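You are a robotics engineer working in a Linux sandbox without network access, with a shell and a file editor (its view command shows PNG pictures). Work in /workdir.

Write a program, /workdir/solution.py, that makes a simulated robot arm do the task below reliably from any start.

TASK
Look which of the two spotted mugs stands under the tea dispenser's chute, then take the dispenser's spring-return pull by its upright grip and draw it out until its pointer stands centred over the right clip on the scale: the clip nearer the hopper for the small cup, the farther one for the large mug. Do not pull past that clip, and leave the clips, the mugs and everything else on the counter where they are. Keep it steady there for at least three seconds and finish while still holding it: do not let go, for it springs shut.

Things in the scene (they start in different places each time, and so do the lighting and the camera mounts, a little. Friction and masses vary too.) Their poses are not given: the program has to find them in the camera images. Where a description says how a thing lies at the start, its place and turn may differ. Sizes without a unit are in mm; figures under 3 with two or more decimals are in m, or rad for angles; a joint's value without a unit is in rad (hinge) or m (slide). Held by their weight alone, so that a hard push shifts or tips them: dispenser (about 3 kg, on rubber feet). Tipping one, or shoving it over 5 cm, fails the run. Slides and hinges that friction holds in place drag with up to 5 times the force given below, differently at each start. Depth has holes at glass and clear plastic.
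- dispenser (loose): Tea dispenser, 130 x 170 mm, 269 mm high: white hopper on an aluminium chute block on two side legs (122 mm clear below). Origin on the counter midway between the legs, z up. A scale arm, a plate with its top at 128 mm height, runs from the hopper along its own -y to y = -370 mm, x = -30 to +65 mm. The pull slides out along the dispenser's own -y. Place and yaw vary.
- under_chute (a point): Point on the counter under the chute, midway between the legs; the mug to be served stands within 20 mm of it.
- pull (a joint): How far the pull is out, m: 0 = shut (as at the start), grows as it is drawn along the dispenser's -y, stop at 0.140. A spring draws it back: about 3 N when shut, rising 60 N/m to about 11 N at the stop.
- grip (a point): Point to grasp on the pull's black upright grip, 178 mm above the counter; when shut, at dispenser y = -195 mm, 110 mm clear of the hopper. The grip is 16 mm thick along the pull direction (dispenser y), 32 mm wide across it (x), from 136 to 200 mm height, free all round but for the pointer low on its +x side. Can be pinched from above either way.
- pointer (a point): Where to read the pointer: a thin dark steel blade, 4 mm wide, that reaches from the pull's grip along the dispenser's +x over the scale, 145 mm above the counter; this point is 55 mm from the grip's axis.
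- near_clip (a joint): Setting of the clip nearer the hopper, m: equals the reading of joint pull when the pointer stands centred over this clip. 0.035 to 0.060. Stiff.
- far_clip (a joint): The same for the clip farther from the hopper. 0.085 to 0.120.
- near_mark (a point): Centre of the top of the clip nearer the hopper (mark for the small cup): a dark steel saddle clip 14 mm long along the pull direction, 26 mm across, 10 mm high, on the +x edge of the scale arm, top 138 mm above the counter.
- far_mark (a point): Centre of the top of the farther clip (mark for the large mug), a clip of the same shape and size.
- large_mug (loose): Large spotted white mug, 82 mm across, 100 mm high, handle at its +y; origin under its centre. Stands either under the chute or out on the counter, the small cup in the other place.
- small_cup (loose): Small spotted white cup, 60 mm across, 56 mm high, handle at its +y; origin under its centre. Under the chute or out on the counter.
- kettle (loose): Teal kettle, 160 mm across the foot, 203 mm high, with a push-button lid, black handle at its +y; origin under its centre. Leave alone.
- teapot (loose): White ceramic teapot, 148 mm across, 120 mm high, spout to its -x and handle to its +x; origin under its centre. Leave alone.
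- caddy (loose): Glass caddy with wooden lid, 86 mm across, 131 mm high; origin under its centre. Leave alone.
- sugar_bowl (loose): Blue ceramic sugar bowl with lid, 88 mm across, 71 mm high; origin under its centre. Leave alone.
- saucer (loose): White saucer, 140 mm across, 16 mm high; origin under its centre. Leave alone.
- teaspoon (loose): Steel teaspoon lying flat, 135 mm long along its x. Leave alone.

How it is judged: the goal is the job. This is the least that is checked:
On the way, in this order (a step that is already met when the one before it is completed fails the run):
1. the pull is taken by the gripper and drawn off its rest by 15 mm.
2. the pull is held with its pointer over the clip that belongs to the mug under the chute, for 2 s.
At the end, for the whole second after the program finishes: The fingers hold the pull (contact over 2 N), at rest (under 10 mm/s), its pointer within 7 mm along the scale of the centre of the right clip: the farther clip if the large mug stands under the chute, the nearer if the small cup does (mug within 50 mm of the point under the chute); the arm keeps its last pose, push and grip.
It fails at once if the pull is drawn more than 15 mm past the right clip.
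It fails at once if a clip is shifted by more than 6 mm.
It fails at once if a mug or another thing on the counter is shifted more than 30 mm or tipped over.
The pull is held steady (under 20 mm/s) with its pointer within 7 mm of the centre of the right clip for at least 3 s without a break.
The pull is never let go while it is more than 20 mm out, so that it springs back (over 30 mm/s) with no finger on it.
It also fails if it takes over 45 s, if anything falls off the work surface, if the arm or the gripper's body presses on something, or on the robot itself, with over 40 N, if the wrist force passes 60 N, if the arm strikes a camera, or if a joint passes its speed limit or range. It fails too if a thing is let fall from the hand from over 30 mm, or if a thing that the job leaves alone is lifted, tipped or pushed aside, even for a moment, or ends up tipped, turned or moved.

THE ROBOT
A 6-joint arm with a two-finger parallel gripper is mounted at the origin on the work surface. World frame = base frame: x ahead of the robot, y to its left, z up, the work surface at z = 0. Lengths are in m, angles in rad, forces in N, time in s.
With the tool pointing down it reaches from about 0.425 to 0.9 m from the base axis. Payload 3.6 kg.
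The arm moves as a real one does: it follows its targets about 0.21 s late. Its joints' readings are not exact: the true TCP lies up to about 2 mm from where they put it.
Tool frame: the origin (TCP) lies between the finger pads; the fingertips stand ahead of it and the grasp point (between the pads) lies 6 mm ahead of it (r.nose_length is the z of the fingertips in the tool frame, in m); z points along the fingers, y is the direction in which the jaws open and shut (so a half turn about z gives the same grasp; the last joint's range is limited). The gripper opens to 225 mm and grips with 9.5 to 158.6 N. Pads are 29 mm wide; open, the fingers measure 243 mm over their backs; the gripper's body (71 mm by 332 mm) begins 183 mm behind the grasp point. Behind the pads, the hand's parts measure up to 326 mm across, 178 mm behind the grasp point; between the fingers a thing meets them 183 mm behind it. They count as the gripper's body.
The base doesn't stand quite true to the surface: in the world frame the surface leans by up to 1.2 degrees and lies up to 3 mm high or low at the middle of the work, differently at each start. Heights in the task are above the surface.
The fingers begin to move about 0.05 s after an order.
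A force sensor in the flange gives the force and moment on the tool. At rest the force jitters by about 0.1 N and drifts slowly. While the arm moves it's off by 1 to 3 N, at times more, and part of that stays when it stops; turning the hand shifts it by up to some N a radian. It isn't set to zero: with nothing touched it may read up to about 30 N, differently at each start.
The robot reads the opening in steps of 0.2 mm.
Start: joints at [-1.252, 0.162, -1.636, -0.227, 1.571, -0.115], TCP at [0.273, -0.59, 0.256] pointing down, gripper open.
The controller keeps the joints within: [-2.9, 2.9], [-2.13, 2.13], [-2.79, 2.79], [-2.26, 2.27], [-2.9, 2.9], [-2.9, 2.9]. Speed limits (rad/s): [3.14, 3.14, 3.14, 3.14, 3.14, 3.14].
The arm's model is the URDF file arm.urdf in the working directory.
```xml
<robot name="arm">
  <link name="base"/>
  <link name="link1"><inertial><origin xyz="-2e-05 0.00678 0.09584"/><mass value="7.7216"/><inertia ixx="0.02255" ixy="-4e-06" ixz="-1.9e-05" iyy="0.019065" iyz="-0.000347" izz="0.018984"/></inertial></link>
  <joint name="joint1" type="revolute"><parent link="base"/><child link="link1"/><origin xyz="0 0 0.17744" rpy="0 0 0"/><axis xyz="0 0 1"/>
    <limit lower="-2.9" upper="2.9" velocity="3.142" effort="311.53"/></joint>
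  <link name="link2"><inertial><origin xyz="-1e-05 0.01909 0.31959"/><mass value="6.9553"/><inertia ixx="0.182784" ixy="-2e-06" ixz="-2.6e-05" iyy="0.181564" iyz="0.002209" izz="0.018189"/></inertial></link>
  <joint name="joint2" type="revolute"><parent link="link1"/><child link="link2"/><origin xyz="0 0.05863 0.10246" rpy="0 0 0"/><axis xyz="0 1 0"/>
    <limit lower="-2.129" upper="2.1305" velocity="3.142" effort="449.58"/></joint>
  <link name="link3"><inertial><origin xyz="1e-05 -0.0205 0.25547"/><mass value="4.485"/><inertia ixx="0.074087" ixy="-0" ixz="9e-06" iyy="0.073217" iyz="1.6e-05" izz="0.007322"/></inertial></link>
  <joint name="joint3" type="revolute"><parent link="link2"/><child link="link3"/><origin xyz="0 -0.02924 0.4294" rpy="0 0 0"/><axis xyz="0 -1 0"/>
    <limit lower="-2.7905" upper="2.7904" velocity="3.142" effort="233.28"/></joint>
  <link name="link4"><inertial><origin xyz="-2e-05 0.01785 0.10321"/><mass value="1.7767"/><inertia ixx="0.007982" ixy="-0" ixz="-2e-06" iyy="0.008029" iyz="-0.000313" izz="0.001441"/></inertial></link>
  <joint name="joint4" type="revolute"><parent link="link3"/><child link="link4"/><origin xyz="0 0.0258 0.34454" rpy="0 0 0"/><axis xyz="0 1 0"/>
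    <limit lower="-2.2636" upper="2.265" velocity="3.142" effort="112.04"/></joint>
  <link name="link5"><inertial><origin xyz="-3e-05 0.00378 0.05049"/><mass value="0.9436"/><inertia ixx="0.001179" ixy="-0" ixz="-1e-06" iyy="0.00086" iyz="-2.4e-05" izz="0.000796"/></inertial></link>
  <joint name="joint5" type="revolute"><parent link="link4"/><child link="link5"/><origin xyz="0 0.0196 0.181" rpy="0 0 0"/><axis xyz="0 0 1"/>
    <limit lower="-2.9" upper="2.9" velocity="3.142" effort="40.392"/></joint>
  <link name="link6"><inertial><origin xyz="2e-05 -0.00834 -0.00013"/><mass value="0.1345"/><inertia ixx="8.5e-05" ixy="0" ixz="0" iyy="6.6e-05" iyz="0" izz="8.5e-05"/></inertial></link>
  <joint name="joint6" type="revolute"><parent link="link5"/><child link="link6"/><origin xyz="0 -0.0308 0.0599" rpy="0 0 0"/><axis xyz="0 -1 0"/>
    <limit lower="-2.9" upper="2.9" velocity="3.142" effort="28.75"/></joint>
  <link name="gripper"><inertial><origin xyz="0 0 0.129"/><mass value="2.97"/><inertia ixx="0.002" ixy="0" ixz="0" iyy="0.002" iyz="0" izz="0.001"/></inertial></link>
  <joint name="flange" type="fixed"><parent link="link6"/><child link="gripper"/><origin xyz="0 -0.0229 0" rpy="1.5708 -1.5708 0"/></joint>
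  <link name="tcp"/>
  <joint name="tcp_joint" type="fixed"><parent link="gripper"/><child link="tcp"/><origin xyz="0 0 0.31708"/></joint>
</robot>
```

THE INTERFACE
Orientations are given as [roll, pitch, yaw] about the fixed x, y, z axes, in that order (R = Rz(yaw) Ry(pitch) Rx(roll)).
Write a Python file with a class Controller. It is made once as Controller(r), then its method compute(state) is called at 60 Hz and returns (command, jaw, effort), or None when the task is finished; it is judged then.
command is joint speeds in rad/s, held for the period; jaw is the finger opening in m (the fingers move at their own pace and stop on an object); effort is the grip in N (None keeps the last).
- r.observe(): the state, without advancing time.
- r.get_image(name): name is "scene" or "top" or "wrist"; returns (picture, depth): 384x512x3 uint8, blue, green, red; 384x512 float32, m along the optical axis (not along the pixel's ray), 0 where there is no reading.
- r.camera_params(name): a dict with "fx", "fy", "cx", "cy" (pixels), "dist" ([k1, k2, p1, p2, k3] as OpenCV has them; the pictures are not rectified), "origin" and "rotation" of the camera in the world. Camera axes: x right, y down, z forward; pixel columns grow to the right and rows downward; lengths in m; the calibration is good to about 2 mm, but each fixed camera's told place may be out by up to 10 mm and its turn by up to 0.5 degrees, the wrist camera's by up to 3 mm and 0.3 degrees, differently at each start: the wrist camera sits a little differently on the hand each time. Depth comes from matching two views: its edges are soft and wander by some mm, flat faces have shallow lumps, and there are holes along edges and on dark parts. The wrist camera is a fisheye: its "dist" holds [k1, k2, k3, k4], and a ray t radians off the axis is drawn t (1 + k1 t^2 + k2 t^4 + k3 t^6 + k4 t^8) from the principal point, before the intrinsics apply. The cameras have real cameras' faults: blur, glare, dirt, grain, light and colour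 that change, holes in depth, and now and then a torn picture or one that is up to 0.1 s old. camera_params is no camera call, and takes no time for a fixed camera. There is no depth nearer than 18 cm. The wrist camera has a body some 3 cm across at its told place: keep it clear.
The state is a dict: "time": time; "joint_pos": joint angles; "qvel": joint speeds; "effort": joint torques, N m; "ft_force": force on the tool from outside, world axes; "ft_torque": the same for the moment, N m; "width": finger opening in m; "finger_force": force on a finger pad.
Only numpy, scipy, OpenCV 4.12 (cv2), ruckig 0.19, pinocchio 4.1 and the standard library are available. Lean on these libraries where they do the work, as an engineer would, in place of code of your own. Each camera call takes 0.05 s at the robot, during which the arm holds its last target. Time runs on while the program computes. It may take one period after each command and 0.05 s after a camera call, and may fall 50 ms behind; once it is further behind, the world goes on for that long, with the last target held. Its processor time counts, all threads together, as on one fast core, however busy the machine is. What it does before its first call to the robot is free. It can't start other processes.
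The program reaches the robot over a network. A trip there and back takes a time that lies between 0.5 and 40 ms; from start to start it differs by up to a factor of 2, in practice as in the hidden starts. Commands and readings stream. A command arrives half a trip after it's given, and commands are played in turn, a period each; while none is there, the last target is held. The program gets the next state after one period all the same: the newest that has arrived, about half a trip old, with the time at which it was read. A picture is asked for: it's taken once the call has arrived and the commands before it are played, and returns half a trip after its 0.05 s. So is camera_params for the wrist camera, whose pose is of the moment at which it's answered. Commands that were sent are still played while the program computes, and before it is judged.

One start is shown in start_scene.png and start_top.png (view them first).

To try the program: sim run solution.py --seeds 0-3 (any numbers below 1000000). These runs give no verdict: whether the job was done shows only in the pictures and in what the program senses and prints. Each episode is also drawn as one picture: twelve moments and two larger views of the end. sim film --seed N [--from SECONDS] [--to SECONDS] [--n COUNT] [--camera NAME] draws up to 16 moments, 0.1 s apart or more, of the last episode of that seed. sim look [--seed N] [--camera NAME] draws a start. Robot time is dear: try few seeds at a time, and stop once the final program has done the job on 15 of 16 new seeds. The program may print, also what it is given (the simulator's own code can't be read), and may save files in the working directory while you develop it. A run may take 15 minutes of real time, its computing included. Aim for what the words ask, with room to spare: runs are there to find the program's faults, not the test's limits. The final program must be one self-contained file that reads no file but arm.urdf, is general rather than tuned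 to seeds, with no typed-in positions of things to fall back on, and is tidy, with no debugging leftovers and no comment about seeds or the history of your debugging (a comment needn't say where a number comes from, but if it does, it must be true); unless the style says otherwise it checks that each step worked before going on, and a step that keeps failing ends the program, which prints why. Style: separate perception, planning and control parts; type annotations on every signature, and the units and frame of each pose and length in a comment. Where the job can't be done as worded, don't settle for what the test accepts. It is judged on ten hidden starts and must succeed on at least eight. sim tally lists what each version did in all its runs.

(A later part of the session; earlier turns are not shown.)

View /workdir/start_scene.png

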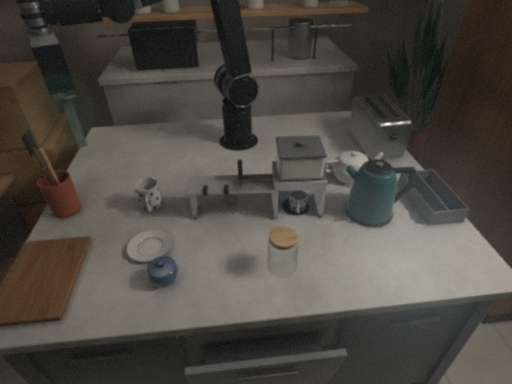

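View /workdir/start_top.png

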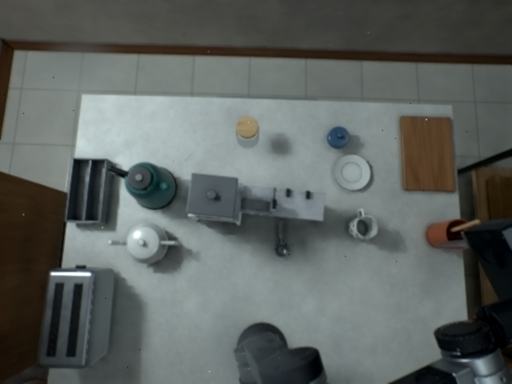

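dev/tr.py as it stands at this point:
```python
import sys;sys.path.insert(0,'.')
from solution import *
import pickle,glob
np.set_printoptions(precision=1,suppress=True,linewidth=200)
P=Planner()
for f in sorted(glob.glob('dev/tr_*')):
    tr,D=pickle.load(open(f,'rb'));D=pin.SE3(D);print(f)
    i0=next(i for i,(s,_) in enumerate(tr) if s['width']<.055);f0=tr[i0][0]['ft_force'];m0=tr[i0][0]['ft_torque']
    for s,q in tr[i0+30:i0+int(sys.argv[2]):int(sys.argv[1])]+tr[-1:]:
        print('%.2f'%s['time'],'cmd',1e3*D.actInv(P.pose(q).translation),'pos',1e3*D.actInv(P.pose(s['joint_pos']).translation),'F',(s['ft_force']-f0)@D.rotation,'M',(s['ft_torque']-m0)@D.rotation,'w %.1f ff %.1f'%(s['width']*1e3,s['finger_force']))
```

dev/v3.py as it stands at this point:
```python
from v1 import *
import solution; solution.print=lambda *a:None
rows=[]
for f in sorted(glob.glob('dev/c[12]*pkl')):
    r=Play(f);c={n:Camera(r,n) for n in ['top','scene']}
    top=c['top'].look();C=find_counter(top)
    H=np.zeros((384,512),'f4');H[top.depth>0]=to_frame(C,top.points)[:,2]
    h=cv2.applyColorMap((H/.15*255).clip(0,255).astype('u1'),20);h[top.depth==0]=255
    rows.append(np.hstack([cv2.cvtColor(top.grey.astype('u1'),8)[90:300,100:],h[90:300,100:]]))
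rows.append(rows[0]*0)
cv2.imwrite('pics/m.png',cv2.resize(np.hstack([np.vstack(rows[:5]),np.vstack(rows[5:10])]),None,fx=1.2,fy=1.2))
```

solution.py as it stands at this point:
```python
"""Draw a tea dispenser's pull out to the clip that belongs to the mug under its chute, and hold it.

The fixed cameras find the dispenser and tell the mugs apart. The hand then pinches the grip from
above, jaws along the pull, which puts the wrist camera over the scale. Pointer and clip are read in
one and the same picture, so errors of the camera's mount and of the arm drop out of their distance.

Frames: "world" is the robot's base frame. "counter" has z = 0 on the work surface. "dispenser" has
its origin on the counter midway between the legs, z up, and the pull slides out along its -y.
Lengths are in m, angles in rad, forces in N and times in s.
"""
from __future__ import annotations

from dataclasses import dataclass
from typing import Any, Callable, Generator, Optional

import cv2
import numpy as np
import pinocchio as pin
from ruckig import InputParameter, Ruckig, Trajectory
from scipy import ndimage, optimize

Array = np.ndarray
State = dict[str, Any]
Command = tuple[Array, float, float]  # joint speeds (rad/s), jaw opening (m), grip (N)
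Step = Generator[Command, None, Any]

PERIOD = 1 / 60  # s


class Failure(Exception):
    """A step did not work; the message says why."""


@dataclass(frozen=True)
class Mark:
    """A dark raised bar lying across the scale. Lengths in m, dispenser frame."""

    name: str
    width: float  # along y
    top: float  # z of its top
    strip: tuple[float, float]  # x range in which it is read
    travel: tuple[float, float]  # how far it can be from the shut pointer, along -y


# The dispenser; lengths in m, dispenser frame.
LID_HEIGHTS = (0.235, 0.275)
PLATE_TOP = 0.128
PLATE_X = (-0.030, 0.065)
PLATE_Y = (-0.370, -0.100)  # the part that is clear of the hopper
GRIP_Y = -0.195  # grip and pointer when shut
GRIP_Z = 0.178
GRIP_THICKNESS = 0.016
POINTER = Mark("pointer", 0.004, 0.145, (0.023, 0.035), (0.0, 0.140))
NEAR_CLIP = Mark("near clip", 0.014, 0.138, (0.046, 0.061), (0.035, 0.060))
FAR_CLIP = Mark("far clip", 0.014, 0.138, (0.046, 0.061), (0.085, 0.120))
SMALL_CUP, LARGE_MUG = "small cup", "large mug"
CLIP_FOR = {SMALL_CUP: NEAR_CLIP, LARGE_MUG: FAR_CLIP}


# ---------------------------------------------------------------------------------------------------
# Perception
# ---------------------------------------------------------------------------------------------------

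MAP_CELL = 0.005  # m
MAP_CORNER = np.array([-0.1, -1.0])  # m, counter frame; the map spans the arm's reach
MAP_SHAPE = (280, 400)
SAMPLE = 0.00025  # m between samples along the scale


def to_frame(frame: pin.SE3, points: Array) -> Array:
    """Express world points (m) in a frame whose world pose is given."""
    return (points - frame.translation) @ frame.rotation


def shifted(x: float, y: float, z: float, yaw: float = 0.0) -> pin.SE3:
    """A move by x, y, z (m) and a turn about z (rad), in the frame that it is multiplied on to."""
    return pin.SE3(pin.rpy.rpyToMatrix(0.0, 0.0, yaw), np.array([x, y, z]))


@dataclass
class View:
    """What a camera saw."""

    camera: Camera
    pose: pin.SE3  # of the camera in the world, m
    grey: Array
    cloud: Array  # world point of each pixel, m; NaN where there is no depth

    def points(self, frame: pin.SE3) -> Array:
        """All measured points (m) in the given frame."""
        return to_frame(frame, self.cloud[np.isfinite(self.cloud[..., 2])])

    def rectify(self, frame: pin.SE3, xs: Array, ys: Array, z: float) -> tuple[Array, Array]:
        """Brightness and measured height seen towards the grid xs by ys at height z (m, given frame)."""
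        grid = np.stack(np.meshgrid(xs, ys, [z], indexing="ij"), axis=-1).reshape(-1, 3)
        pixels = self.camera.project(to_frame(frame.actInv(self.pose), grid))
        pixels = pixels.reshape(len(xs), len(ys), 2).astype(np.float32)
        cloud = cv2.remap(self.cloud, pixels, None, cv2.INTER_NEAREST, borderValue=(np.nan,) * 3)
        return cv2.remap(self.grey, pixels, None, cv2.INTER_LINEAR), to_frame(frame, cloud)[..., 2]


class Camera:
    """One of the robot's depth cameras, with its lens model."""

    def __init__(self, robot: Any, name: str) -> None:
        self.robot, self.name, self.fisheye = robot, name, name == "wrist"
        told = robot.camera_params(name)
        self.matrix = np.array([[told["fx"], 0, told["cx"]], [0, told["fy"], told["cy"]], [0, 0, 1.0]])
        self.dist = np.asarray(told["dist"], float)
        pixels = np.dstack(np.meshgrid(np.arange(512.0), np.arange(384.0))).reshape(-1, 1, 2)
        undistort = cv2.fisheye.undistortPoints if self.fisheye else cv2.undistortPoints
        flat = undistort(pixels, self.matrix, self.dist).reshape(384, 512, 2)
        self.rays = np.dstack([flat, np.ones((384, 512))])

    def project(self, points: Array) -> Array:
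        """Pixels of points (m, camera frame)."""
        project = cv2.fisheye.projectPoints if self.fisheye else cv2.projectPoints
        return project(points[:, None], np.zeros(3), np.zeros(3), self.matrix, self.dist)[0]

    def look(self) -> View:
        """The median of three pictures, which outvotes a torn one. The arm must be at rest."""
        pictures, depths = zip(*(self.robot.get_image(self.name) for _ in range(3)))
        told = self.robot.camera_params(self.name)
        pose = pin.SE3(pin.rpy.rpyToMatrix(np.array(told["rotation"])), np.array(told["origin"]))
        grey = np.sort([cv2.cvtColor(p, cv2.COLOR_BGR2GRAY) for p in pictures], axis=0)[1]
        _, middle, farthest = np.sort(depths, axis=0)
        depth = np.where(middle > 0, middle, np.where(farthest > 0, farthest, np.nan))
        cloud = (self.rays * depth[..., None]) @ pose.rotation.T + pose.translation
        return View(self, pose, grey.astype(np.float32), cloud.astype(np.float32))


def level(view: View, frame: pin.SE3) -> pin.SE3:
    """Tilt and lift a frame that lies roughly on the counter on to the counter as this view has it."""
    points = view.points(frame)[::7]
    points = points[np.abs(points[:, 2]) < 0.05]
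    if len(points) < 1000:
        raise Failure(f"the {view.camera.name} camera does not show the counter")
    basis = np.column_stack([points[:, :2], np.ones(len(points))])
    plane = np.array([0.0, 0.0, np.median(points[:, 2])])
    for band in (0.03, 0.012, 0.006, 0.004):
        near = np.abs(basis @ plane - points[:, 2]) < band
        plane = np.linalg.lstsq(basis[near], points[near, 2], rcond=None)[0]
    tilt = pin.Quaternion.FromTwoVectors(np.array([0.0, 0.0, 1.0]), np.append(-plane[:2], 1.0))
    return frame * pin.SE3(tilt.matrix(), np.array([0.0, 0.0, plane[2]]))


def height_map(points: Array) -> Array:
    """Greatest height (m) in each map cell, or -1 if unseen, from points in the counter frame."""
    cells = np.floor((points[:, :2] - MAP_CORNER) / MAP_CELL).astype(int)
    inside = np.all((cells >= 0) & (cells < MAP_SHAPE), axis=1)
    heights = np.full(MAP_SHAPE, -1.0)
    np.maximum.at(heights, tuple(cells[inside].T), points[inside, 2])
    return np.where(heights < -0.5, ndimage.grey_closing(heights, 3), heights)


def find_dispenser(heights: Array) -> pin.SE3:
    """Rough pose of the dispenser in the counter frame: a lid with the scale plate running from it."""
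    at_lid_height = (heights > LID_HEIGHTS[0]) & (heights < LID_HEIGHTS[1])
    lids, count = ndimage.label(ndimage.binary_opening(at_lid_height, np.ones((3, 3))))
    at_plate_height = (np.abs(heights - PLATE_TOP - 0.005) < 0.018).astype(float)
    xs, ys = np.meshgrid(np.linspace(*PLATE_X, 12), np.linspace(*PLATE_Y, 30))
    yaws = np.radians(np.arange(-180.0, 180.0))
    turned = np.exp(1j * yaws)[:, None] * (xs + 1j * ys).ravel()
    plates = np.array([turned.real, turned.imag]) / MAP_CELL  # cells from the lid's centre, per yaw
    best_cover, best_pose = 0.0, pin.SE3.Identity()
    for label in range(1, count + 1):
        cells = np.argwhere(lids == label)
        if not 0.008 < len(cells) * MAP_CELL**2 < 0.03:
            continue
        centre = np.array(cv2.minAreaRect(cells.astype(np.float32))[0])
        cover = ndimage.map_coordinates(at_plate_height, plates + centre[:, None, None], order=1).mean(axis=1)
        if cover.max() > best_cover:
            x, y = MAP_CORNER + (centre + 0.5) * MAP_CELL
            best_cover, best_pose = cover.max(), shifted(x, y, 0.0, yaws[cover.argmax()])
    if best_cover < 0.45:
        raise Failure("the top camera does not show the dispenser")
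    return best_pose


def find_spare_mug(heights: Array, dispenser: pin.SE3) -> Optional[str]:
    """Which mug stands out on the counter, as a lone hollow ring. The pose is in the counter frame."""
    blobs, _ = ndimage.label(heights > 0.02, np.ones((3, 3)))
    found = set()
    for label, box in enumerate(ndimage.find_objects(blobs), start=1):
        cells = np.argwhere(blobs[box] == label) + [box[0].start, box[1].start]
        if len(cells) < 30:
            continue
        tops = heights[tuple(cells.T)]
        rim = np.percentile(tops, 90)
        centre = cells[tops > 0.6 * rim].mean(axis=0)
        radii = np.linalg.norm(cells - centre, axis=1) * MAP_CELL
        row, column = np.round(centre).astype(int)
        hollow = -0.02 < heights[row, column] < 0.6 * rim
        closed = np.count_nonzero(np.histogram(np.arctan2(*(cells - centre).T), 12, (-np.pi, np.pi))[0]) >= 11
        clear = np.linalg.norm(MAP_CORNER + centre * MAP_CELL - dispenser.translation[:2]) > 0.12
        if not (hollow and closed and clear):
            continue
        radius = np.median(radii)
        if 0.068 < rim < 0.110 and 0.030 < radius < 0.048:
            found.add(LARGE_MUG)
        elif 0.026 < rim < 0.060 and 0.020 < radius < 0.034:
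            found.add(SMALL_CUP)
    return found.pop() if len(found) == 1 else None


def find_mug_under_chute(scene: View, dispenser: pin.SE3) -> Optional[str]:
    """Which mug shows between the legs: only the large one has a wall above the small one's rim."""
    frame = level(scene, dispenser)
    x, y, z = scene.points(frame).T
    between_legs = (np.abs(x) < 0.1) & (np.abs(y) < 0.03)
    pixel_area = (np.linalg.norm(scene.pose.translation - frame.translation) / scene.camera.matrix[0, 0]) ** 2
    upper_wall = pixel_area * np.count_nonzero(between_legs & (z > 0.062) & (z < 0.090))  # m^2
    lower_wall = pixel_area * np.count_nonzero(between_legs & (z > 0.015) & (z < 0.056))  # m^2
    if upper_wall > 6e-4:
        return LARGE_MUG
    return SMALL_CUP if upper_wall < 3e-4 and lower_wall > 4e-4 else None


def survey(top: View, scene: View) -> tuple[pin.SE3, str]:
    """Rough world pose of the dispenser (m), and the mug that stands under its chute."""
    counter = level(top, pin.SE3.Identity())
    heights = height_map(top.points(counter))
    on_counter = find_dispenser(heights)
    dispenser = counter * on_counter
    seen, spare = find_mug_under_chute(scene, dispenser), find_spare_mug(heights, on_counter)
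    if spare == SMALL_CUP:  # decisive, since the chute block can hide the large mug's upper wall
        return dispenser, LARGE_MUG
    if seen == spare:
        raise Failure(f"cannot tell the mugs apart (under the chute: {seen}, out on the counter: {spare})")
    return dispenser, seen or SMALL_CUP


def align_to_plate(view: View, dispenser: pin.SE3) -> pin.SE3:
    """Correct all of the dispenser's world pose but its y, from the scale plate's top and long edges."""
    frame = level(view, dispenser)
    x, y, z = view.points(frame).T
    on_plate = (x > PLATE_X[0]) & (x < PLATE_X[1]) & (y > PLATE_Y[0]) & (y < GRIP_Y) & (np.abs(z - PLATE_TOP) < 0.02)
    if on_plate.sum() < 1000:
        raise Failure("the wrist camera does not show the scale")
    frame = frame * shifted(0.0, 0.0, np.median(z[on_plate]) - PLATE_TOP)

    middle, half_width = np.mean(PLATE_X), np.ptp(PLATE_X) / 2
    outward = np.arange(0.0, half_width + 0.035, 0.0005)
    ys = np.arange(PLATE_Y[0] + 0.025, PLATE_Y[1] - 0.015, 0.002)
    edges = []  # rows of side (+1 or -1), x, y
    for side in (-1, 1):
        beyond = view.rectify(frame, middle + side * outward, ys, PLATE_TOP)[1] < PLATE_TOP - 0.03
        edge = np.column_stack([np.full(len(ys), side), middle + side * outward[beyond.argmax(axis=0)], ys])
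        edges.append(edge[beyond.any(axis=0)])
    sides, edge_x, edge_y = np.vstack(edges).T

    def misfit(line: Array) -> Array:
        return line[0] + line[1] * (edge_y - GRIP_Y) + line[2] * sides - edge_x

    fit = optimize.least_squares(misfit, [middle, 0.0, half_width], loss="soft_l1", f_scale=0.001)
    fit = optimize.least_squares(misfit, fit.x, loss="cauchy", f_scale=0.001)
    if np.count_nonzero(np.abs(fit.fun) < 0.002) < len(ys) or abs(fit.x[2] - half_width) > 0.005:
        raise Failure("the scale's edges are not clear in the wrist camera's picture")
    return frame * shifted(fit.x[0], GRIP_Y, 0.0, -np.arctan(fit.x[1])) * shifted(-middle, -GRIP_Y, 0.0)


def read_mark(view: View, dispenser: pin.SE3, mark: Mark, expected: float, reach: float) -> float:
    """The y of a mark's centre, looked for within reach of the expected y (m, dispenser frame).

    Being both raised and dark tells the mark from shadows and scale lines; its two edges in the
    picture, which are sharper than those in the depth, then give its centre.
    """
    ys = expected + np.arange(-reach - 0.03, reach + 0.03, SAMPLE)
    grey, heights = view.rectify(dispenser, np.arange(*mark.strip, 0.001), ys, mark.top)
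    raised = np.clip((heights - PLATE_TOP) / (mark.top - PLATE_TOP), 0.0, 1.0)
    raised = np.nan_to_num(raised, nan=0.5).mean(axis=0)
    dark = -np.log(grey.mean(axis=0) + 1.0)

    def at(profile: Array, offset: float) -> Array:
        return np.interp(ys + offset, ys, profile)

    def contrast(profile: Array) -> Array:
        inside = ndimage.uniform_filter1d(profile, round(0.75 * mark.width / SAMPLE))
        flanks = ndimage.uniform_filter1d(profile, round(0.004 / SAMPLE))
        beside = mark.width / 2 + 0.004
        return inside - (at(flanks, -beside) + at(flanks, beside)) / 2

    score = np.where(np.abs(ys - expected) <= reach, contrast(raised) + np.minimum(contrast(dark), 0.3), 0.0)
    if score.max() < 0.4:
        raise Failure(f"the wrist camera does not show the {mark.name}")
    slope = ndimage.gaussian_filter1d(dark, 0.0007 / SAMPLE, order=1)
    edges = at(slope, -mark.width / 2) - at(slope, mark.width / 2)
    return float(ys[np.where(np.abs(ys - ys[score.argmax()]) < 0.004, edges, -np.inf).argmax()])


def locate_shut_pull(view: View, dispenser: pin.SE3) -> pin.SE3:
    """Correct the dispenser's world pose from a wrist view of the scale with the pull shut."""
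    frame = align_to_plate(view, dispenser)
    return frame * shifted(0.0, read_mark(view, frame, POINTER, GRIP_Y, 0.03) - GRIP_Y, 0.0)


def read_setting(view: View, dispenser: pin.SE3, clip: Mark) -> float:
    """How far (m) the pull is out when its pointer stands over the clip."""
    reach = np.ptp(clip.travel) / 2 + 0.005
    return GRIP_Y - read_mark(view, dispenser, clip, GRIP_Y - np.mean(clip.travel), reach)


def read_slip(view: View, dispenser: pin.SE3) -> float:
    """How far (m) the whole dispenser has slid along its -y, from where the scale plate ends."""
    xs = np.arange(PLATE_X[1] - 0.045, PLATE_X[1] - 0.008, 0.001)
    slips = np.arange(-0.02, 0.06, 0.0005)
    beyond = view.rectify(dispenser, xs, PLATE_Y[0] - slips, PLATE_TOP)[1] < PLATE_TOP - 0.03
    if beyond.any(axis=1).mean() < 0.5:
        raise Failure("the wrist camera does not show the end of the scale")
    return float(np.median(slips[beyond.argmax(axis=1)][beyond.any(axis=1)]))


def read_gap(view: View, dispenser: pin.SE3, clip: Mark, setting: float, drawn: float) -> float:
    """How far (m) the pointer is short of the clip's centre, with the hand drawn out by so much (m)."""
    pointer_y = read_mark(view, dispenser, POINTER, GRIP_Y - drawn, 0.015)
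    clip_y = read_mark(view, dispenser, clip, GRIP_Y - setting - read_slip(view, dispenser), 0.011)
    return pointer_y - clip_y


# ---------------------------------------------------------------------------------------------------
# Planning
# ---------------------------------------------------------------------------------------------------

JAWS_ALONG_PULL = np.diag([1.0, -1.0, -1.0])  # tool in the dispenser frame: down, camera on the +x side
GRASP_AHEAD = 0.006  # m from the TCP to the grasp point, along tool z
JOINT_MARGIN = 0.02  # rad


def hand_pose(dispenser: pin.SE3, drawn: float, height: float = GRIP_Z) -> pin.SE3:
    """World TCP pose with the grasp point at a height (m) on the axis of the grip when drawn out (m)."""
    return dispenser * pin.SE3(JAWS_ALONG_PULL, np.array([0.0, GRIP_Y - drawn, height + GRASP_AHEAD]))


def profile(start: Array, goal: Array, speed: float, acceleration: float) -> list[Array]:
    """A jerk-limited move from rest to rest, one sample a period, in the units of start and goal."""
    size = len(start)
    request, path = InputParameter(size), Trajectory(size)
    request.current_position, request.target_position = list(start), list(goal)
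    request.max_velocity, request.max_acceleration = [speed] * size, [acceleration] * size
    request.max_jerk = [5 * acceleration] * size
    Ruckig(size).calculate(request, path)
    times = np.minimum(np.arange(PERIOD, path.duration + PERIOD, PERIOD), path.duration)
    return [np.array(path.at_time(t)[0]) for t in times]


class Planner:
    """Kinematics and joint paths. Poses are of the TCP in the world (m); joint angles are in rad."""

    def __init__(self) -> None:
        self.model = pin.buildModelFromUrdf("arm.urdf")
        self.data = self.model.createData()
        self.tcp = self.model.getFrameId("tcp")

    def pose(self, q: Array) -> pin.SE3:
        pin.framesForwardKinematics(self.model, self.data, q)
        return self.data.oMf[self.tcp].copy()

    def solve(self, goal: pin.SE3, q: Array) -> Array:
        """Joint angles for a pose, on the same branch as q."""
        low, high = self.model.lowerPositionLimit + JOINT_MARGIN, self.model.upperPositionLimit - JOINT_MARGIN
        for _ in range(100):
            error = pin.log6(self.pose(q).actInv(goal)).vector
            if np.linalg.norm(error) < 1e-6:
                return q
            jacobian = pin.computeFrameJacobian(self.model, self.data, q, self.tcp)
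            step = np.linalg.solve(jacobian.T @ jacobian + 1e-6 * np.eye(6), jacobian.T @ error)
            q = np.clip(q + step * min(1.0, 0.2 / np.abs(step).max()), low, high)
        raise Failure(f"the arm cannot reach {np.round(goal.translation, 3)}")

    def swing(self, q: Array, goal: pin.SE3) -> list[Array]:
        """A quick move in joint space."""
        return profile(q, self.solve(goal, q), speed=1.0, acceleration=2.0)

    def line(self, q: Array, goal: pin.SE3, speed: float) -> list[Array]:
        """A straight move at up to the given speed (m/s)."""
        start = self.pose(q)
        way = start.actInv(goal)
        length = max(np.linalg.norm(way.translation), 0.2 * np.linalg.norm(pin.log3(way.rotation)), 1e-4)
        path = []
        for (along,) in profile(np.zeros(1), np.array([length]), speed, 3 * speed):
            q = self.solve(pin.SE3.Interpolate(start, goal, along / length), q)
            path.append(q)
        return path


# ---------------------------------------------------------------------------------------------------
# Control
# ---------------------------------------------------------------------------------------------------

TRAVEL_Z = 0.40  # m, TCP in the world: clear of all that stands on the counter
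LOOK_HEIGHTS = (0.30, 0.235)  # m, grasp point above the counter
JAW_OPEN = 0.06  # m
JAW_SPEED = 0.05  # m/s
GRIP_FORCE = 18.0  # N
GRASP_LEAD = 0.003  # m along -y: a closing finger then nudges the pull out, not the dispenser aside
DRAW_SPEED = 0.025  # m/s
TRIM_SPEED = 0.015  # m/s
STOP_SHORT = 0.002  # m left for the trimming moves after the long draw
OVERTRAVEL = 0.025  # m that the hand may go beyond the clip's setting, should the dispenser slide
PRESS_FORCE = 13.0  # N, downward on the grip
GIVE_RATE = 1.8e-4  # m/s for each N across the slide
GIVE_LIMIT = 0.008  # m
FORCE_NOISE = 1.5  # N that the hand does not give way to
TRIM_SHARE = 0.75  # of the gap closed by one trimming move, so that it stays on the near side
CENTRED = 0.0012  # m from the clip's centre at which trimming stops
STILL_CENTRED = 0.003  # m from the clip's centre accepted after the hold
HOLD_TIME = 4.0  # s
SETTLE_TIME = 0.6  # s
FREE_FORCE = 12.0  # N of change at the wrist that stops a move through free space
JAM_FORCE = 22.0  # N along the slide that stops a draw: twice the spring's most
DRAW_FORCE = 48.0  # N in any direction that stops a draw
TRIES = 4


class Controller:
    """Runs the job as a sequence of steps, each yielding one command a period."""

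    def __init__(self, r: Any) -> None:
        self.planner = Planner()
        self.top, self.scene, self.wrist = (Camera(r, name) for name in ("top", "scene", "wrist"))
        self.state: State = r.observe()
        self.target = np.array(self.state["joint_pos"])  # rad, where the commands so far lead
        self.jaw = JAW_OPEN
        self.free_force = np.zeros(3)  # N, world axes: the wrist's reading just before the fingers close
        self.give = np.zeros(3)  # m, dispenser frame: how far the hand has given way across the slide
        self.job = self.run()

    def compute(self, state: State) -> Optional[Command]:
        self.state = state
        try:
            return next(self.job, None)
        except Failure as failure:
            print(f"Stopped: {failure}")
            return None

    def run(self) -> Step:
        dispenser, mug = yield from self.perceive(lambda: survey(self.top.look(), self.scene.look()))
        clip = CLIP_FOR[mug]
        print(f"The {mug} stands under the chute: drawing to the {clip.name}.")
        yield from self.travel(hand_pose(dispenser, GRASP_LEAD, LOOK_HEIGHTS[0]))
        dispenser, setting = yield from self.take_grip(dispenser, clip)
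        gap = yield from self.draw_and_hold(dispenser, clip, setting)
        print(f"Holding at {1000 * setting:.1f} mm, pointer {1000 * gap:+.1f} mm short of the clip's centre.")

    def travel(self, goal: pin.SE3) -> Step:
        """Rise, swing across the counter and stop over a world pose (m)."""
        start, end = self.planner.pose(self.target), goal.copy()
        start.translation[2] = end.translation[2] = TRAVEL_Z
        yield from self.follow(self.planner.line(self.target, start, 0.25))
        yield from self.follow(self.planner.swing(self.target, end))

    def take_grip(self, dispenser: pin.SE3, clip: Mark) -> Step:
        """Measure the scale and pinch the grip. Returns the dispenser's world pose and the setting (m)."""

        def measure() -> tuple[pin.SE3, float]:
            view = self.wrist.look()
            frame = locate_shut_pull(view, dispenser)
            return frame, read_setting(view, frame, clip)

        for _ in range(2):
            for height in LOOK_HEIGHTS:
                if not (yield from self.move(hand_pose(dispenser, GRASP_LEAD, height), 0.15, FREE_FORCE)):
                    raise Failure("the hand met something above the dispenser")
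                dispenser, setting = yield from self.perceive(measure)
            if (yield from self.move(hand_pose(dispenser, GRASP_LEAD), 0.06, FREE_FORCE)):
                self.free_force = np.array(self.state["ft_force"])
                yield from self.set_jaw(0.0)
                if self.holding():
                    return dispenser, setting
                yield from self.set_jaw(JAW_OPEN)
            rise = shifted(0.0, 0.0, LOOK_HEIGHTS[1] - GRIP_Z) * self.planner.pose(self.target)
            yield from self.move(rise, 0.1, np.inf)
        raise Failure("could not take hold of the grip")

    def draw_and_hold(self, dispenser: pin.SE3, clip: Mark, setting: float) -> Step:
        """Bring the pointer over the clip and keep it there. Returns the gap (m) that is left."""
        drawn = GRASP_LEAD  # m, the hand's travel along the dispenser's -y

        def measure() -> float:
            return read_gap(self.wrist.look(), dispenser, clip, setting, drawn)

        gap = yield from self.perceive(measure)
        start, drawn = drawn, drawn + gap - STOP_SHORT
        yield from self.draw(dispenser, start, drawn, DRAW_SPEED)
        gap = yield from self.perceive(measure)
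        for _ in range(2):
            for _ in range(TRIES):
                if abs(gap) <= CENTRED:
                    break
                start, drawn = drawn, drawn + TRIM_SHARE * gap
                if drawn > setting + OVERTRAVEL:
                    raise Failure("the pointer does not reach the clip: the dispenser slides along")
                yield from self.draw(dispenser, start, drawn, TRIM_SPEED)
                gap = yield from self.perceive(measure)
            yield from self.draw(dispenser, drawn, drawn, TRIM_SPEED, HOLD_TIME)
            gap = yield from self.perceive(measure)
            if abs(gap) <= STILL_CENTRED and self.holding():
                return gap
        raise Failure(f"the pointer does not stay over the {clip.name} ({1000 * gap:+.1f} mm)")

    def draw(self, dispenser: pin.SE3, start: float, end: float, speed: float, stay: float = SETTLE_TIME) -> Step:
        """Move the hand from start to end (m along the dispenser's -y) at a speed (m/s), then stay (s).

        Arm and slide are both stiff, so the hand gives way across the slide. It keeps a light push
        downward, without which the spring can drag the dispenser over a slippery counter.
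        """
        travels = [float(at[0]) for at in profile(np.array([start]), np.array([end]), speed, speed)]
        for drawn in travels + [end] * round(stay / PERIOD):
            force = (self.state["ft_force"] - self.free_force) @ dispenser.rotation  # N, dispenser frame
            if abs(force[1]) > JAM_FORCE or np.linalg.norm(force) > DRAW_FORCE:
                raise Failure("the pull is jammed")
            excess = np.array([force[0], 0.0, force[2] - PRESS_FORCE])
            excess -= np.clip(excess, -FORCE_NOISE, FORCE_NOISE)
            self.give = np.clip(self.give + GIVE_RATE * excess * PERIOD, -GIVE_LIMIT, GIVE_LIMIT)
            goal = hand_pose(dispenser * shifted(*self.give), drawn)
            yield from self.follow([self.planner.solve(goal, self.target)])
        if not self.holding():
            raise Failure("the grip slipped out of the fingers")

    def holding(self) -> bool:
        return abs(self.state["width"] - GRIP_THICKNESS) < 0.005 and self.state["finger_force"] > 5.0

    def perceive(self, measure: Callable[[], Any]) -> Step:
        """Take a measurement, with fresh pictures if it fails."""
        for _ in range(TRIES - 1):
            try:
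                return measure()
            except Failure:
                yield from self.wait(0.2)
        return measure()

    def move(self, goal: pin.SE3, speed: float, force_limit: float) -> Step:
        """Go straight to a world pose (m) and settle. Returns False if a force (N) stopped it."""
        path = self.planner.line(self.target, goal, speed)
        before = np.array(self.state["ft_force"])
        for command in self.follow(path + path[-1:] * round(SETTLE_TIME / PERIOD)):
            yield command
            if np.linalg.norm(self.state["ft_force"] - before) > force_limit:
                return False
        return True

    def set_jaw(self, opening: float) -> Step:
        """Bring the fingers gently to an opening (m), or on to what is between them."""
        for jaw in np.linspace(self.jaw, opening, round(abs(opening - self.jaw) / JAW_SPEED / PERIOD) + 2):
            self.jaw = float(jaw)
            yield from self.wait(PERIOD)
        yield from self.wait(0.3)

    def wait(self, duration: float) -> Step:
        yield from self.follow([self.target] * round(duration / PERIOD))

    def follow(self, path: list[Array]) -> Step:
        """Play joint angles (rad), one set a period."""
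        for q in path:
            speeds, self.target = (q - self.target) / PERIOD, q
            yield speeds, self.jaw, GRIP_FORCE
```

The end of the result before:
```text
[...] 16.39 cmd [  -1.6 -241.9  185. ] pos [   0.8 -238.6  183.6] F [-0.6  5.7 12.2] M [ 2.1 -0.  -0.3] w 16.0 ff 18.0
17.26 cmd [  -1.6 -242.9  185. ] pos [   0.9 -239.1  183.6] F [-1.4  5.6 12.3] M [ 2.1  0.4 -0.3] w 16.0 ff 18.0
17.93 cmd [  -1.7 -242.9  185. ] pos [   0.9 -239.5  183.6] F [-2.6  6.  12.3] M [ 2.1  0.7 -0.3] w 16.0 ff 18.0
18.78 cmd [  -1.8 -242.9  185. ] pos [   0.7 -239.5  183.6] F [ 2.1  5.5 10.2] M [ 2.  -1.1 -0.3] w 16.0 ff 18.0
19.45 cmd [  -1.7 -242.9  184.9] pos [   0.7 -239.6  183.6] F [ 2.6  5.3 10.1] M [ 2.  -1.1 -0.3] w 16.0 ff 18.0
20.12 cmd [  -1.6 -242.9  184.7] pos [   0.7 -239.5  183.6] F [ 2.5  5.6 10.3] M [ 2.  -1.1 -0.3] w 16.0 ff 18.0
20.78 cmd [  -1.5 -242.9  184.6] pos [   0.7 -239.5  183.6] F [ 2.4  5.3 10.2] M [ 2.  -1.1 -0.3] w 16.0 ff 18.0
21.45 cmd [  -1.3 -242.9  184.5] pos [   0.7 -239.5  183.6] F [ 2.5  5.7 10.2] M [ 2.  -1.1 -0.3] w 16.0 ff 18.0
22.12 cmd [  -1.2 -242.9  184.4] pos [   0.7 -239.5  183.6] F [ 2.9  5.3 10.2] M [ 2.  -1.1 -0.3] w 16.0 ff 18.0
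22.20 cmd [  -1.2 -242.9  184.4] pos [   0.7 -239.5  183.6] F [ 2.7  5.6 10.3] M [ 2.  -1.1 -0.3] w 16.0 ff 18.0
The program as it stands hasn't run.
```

```bash
cd /workdir; sim tally | grep "version 8"; python - <<'E'
s=open('solution.py').read()
def rep(a,b):
    global s
    assert s.count(a)==1,a
    s=s.replace(a,b)
rep("PRESS_FORCE = 13.0  # N, downward on the grip","PRESS_SHARE = 1.5  # N downward on the grip for each N of the spring")
rep("force[2] - PRESS_FORCE","force[2] - PRESS_SHARE * force[1]")
rep("GRIP_FORCE = 18.0","GRIP_FORCE = 15.0")
open('solution.py','w').write(s)
E
sim run solution.py --seeds 109,110 | grep -v drawn; sim tally | tail -1
```

```text
version 8, dev/run2.py: 3 runs, on seeds 7,109-110; peak wrist force 36 N, highest fall 0 mm, largest shift of a thing to be left alone 0 mm
seed 109: ran (24.88 s, 0.12 s of it while the program computed)
  peaks (forces smoothed over 0.04 s; joint_speed as a share of its limit): {'wrist_N': 26.36, 'joint_speed': 0.32}
  printed:
    The large mug stands under the chute: drawing to the far clip.
    Holding at 110.5 mm, pointer +0.7 mm short of the clip's centre.
seed 110: ran (24.5 s, 0.13 s of it while the program computed)
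  peaks (forces smoothed over 0.04 s; joint_speed as a share of its limit): {'wrist_N': 24.98, 'joint_speed': 0.32}
  printed:
    The large mug stands under the chute: drawing to the far clip.
    Holding at 100.5 mm, pointer +1.1 mm short of the clip's centre.
2 run
version 9, solution.py as it stands: 2 runs, on seeds 109-110; peak wrist force 26 N, highest fall 0 mm, largest shift of a thing to be left alone 0 mm
```

```bash
cd /workdir; sim run solution.py --seeds 200-207 | grep -v -e drawn -e printed; sim tally | tail -1
```

```text
seed 200: ran (26.33 s, 0.18 s of it while the program computed)
  peaks (forces smoothed over 0.04 s; joint_speed as a share of its limit): {'wrist_N': 34.46, 'joint_speed': 0.32}
    The large mug stands under the chute: drawing to the far clip.
    Holding at 101.2 mm, pointer +0.6 mm short of the clip's centre.
seed 201: ran (25.16 s, 0.12 s of it while the program computed)
  peaks (forces smoothed over 0.04 s; joint_speed as a share of its limit): {'wrist_N': 24.24, 'joint_speed': 0.32}
    The large mug stands under the chute: drawing to the far clip.
    Holding at 110.7 mm, pointer +0.5 mm short of the clip's centre.
seed 202: ran (22.08 s, 0.13 s of it while the program computed)
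  peaks (forces smoothed over 0.04 s; joint_speed as a share of its limit): {'wrist_N': 25.33, 'joint_speed': 0.32}
    The small cup stands under the chute: drawing to the near clip.
    Holding at 43.2 mm, pointer +0.9 mm short of the clip's centre.
seed 203: ran (25.36 s, 0.13 s of it while the program computed)
  peaks (forces smoothed over 0.04 s; joint_speed as a share of its limit): {'wrist_N': 24.19, 'joint_speed': 0.32}
    The large mug stands under the chute: drawing to the far clip.
    Holding at 91.7 mm, pointer +0.3 mm short of the clip's centre.
seed 204: ran (25.62 s, 0.12 s of it while the program computed)
  peaks (forces smoothed over 0.04 s; joint_speed as a share of its limit): {'wrist_N': 31.92, 'joint_speed': 0.32}
    The large mug stands under the chute: drawing to the far clip.
    Holding at 91.2 mm, pointer +0.1 mm short of the clip's centre.
seed 205: ran (27.27 s, 0.12 s of it while the program computed)
  peaks (forces smoothed over 0.04 s; joint_speed as a share of its limit): {'wrist_N': 28.24, 'joint_speed': 0.32}
    The large mug stands under the chute: drawing to the far clip.
    Holding at 117.5 mm, pointer +0.9 mm short of the clip's centre.
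seed 206: ran (21.6 s, 0.12 s of it while the program computed)
  peaks (forces smoothed over 0.04 s; joint_speed as a share of its limit): {'wrist_N': 21.24, 'joint_speed': 0.32}
    The small cup stands under the chute: drawing to the near clip.
    Holding at 36.2 mm, pointer +0.9 mm short of the clip's centre.
seed 207: ran (22.0 s, 0.07 s of it while the program computed)
  peaks (forces smoothed over 0.04 s; joint_speed as a share of its limit): {'wrist_N': 24.37, 'joint_speed': 0.32}
    The small cup stands under the chute: drawing to the near clip.
    Holding at 48.0 mm, pointer +0.6 mm short of the clip's centre.
8 run
version 9, solution.py as it stands: 10 runs, on seeds 109-110,200-207; peak wrist force 34 N, highest fall 0 mm, largest shift of a thing to be left alone 5 mm
```

```bash
cd /workdir; cat > dev/diff.py <<'E'
import cv2,glob,numpy as np,sys,os
T=[]
for s in range(int(sys.argv[1]),int(sys.argv[2])+1):
    im=cv2.imread(max(glob.glob(f'pics/film_*_{s}.png'),key=os.path.getmtime))
    a=cv2.GaussianBlur(im[0:225,0:300].astype('f4'),(0,0),.8);b=cv2.GaussianBlur(im[450:675,900:1200].astype('f4'),(0,0),.8)
    b*=np.median(a[120:170])/np.median(b[120:170])
    t=cv2.resize(np.clip(128+3*(b-a),0,255).astype('u1')[50:180,10:290],None,fx=1.7,fy=1.7,interpolation=2);cv2.putText(t,str(s),(5,20),0,.7,(0,0,255),2);T.append(t)
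cv2.imwrite('pics/m.png',np.vstack([np.hstack(T[i:i+4]) for i in range(0,len(T),4)]))
E
python dev/diff.py 200 207
```

View /workdir/pics/m.png

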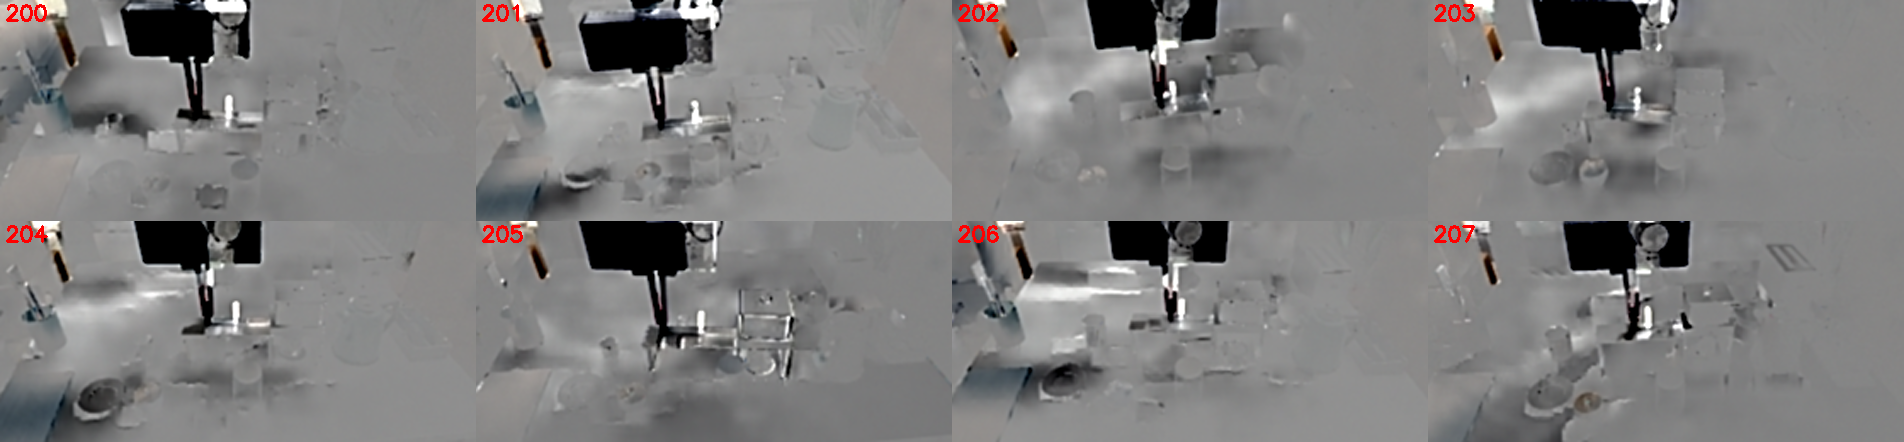

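```bash
cd /workdir; mv dev/r_* dev/tr_* dev/old; cat solution.py dev/wrap.py > dev/run2.py; sim run dev/run2.py --seeds 205; python dev/tr.py 10 560; sim tally | tail -2
```

```text
seed 205: ran (27.44 s, 0.25 s of it while the program computed)
  peaks (forces smoothed over 0.04 s; joint_speed as a share of its limit): {'wrist_N': 28.39, 'joint_speed': 0.32}
  printed:
    The large mug stands under the chute: drawing to the far clip.
    drawn 3.0 gap 115.25 slip -2.0
    drawn 116.2 gap 10.50 slip 3.0
    drawn 124.1 gap 2.87 slip 4.0
    drawn 126.3 gap 0.72 slip 3.5
    drawn 126.3 gap 0.22 slip 4.5
    Holding at 117.5 mm, pointer +0.2 mm short of the clip's centre.
seed 205 drawn, picture: /workdir/pics/film_51_205.png
1 run
dev/tr_1799218058795.pkl
10.05 cmd [   0. -198.  184.] pos [   0.3 -198.1  184.5] F [ 0.  0. -0.] M [ 0.  0. -0.] w 29.9 ff 0.0
10.22 cmd [   0. -198.  184.] pos [   0.3 -198.1  184.5] F [ 0.  -0.  -0.1] M [ 0.  0. -0.] w 21.6 ff 0.0
10.38 cmd [   0. -198.  184.] pos [   0.3 -197.9  184.5] F [-0.3  2.9 -0.8] M [ 1.1 -0.  -0.2] w 16.0 ff 15.0
10.55 cmd [   0. -198.  184.] pos [   0.3 -197.9  184.5] F [ 0.1  2.7 -0.2] M [ 1.  -0.  -0.2] w 16.0 ff 15.0
10.72 cmd [   0. -198.  184.] pos [   0.3 -197.9  184.5] F [ 0.2  2.9 -0.8] M [ 1.  -0.  -0.2] w 16.0 ff 15.0
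11.08 cmd [  -0. -198.  184.] pos [   0.3 -197.9  184.5] F [ 0.   2.8 -0.6] M [ 1.  -0.  -0.2] w 16.0 ff 15.0
11.25 cmd [  -0.  -198.2  183.8] pos [   0.3 -197.9  184.5] F [ 0.   2.9 -0.7] M [ 1.  -0.  -0.2] w 16.0 ff 15.0
11.42 cmd [  -0.  -199.   183.7] pos [   0.3 -197.9  184.5] F [-0.2  3.4 -0.4] M [ 1.  -0.  -0.2] w 16.0 ff 15.0
11.58 cmd [  -0.  -200.6  183.6] pos [   0.4 -197.9  184.4] F [-2.   3.1  3.2] M [ 1.1  0.7 -0.3] w 16.0 ff 15.0
11.75 cmd [  -0.  -202.8  183.6] pos [   0.5 -197.9  184.4] F [-2.9  3.   6.4] M [ 1.2  1.  -0.3] w 16.0 ff 15.0
11.92 cmd [  -0.1 -205.7  183.7] pos [   0.6 -199.3  184.4] F [-5.5  3.7 11.1] M [ 1.4  2.  -0.3] w 16.0 ff 15.0
12.08 cmd [  -0.3 -209.3  183.9] pos [   0.7 -201.9  184.3] F [-8.8  3.7 17.3] M [ 1.5  3.2 -0.3] w 16.0 ff 15.0
12.25 cmd [  -0.6 -213.4  184.3] pos [   0.8 -205.2  184.2] F [-11.5   3.9  22.5] M [ 1.5  4.  -0.3] w 16.0 ff 15.0
12.42 cmd [  -0.9 -217.6  184.7] pos [   1.  -209.1  184. ] F [-9.7  4.6 22.2] M [ 1.6  3.5 -0.3] w 16.0 ff 15.0
12.58 cmd [  -1.1 -221.7  185.2] pos [   1.1 -213.2  183.8] F [-10.4   4.9  24.5] M [ 1.6  3.7 -0.3] w 16.0 ff 15.0
12.75 cmd [  -1.4 -225.9  185.6] pos [   1.1 -217.4  183.7] F [-9.1  5.9 20.9] M [ 1.7  3.2 -0.3] w 16.0 ff 15.0
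12.92 cmd [  -1.5 -230.1  185.8] pos [   0.9 -221.6  183.8] F [-6.   5.1 15.7] M [ 1.8  2.3 -0.3] w 16.0 ff 15.0
13.08 cmd [  -1.7 -234.2  185.9] pos [   0.8 -225.7  183.8] F [-4.7  4.9 12. ] M [ 1.9  1.7 -0.3] w 16.0 ff 15.0
13.25 cmd [  -1.8 -238.4  185.9] pos [   0.7 -229.9  183.8] F [-4.2  5.1  9.6] M [ 1.9  1.4 -0.3] w 16.0 ff 15.0
13.42 cmd [  -1.8 -242.6  185.9] pos [   0.6 -234.1  183.8] F [-3.7  6.   9.3] M [ 2.   1.2 -0.3] w 16.0 ff 15.0
13.58 cmd [  -1.9 -246.7  185.9] pos [   0.5 -238.3  183.8] F [-3.1  6.2  8.6] M [ 2.1  1.1 -0.3] w 16.0 ff 15.0
13.75 cmd [  -1.9 -250.9  185.9] pos [   0.5 -242.5  183.7] F [-3.   6.6  8.4] M [ 2.2  1.  -0.3] w 16.0 ff 15.0
13.92 cmd [  -2.  -255.1  185.9] pos [   0.4 -246.6  183.7] F [-3.4  5.8  8.4] M [ 2.3  1.  -0.3] w 16.0 ff 15.0
14.08 cmd [  -2.1 -259.2  185.9] pos [   0.3 -250.8  183.7] F [-3.   6.3  8.1] M [ 2.4  1.1 -0.3] w 16.0 ff 15.0
14.25 cmd [  -2.1 -263.4  185.9] pos [   0.3 -254.7  183.7] F [-3.9  7.5  8.7] M [ 2.4  1.2 -0.3] w 16.0 ff 15.0
14.42 cmd [  -2.2 -267.6  185.8] pos [   0.2 -258.8  183.6] F [-3.8  7.3  8.5] M [ 2.5  1.3 -0.3] w 16.0 ff 15.0
14.58 cmd [  -2.3 -271.7  185.8] pos [   0.2 -262.9  183.6] F [-3.4  6.8  8.4] M [ 2.6  1.2 -0.3] w 16.0 ff 15.0
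14.75 cmd [  -2.3 -275.9  185.8] pos [   0.1 -267.   183.6] F [-3.   6.9  7.2] M [ 2.7  0.9 -0.3] w 16.0 ff 15.0
14.92 cmd [  -2.3 -280.1  185.7] pos [  -0.  -271.1  183.6] F [-1.7  7.4  7.1] M [ 2.7  0.6 -0.3] w 16.0 ff 15.0
15.08 cmd [  -2.3 -284.3  185.5] pos [  -0.2 -275.1  183.6] F [-0.5  8.2  4.7] M [ 2.8 -0.  -0.3] w 16.0 ff 15.0
15.25 cmd [  -2.3 -288.4  185.3] pos [  -0.3 -279.1  183.6] F [2.2 8.4 3.2] M [ 2.9 -0.7 -0.3] w 16.0 ff 15.0
15.42 cmd [  -2.3 -292.6  185. ] pos [  -0.5 -283.1  183.5] F [3.6 8.5 1.1] M [ 2.9 -1.5 -0.3] w 16.0 ff 15.0
15.58 cmd [  -2.2 -296.7  184.6] pos [  -0.7 -287.1  183.5] F [ 3.1  9.7 -0.1] M [ 3.  -1.4 -0.3] w 16.0 ff 15.0
15.75 cmd [  -2.2 -300.8  184.2] pos [  -1.  -291.2  183.5] F [ 3.2  9.4 -0.1] M [ 3.  -1.3 -0.3] w 16.0 ff 15.0
15.92 cmd [  -2.1 -304.2  183.8] pos [  -1.3 -295.2  183.5] F [ 2.9  9.1 -0.8] M [ 3.1 -1.1 -0.4] w 16.0 ff 15.0
16.08 cmd [  -2.1 -307.   183.4] pos [  -1.6 -298.7  183.5] F [ 2.1  9.6 -0.8] M [ 3.2 -0.8 -0.3] w 16.0 ff 15.0
16.25 cmd [  -2.1 -309.1  183. ] pos [  -1.9 -301.7  183.5] F [ 1.4  9.3 -1.1] M [ 3.2 -0.6 -0.3] w 16.0 ff 15.0
16.42 cmd [  -2.1 -310.4  182.7] pos [  -1.7 -304.1  183.4] F [-4.   9.9  7.4] M [ 3.3  1.3 -0.3] w 16.0 ff 15.0
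16.58 cmd [  -2.3 -311.1  182.5] pos [  -1.6 -305.8  183.3] F [-6.6  9.6 10.4] M [ 3.4  2.2 -0.3] w 16.0 ff 15.0
16.75 cmd [  -2.4 -311.2  182.5] pos [  -1.6 -306.9  183.3] F [-7.1  9.8 10.4] M [ 3.4  2.5 -0.3] w 16.0 ff 15.0
16.92 cmd [  -2.5 -311.2  182.3] pos [  -1.4 -307.3  183.4] F [-3.6  9.   5.9] M [ 3.4  1.2 -0.3] w 16.0 ff 15.0
17.08 cmd [  -2.6 -311.2  182.1] pos [  -1.3 -307.4  183.3] F [-4.3  9.3  9.6] M [ 3.4  1.4 -0.3] w 16.0 ff 15.0
17.25 cmd [  -2.7 -311.2  182.1] pos [  -1.3 -307.5  183.3] F [-5.5  9.3 11.9] M [ 3.4  1.8 -0.2] w 16.0 ff 15.0
17.62 cmd [  -2.8 -311.3  182.1] pos [  -1.2 -307.5  183.3] F [-6.5  9.4 15.1] M [ 3.4  2.3 -0.2] w 16.0 ff 15.0
17.79 cmd [  -3.  -311.4  182.1] pos [  -1.3 -307.6  183.3] F [-6.5  9.7 15.6] M [ 3.4  2.3 -0.2] w 16.0 ff 15.0
17.96 cmd [  -3.1 -311.9  182.1] pos [  -1.3 -307.7  183.2] F [-6.3  9.7 17. ] M [ 3.5  2.3 -0.2] w 16.0 ff 15.0
18.12 cmd [  -3.3 -312.8  182.1] pos [  -1.3 -308.1  183.2] F [-5.9  9.9 17.7] M [ 3.5  2.2 -0.3] w 16.0 ff 15.0
18.29 cmd [  -3.4 -314.1  182.1] pos [  -1.3 -308.9  183.2] F [-5.2  9.9 17. ] M [ 3.5  1.9 -0.3] w 16.0 ff 15.0
18.46 cmd [  -3.5 -315.7  182.1] pos [  -1.4 -310.   183.2] F [-3.2  9.7 15.5] M [ 3.5  1.4 -0.3] w 16.0 ff 15.0
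18.62 cmd [  -3.5 -317.1  182.1] pos [  -1.5 -311.4  183.2] F [-1.5  9.7 14.2] M [ 3.5  0.8 -0.3] w 16.0 ff 15.0
18.79 cmd [  -3.5 -318.2  182.1] pos [  -1.6 -312.8  183.3] F [ 0.1 10.  12.1] M [ 3.5  0.2 -0.3] w 16.0 ff 15.0
18.96 cmd [  -3.5 -318.9  182. ] pos [  -1.7 -313.8  183.3] F [ 1.1  9.6 10.9] M [ 3.5 -0.1 -0.3] w 16.0 ff 15.0
19.12 cmd [  -3.5 -319.1  181.9] pos [  -1.8 -314.5  183.3] F [ 1.8  9.6 10.4] M [ 3.5 -0.5 -0.3] w 16.0 ff 15.0
25.87 cmd [  -6.1 -321.3  183.4] pos [  -1.6 -317.9  183.1] F [-4.  10.5 21.5] M [ 3.7  1.6 -0.3] w 16.0 ff 15.0
version 9, solution.py as it stands: 10 runs, on seeds 109-110,200-207; peak wrist force 34 N, highest fall 0 mm, largest shift of a thing to be left alone 5 mm
version 10, dev/run2.py: 1 runs, on seeds 205; peak wrist force 28 N, highest fall 0 mm, largest shift of a thing to be left alone 5 mm
```

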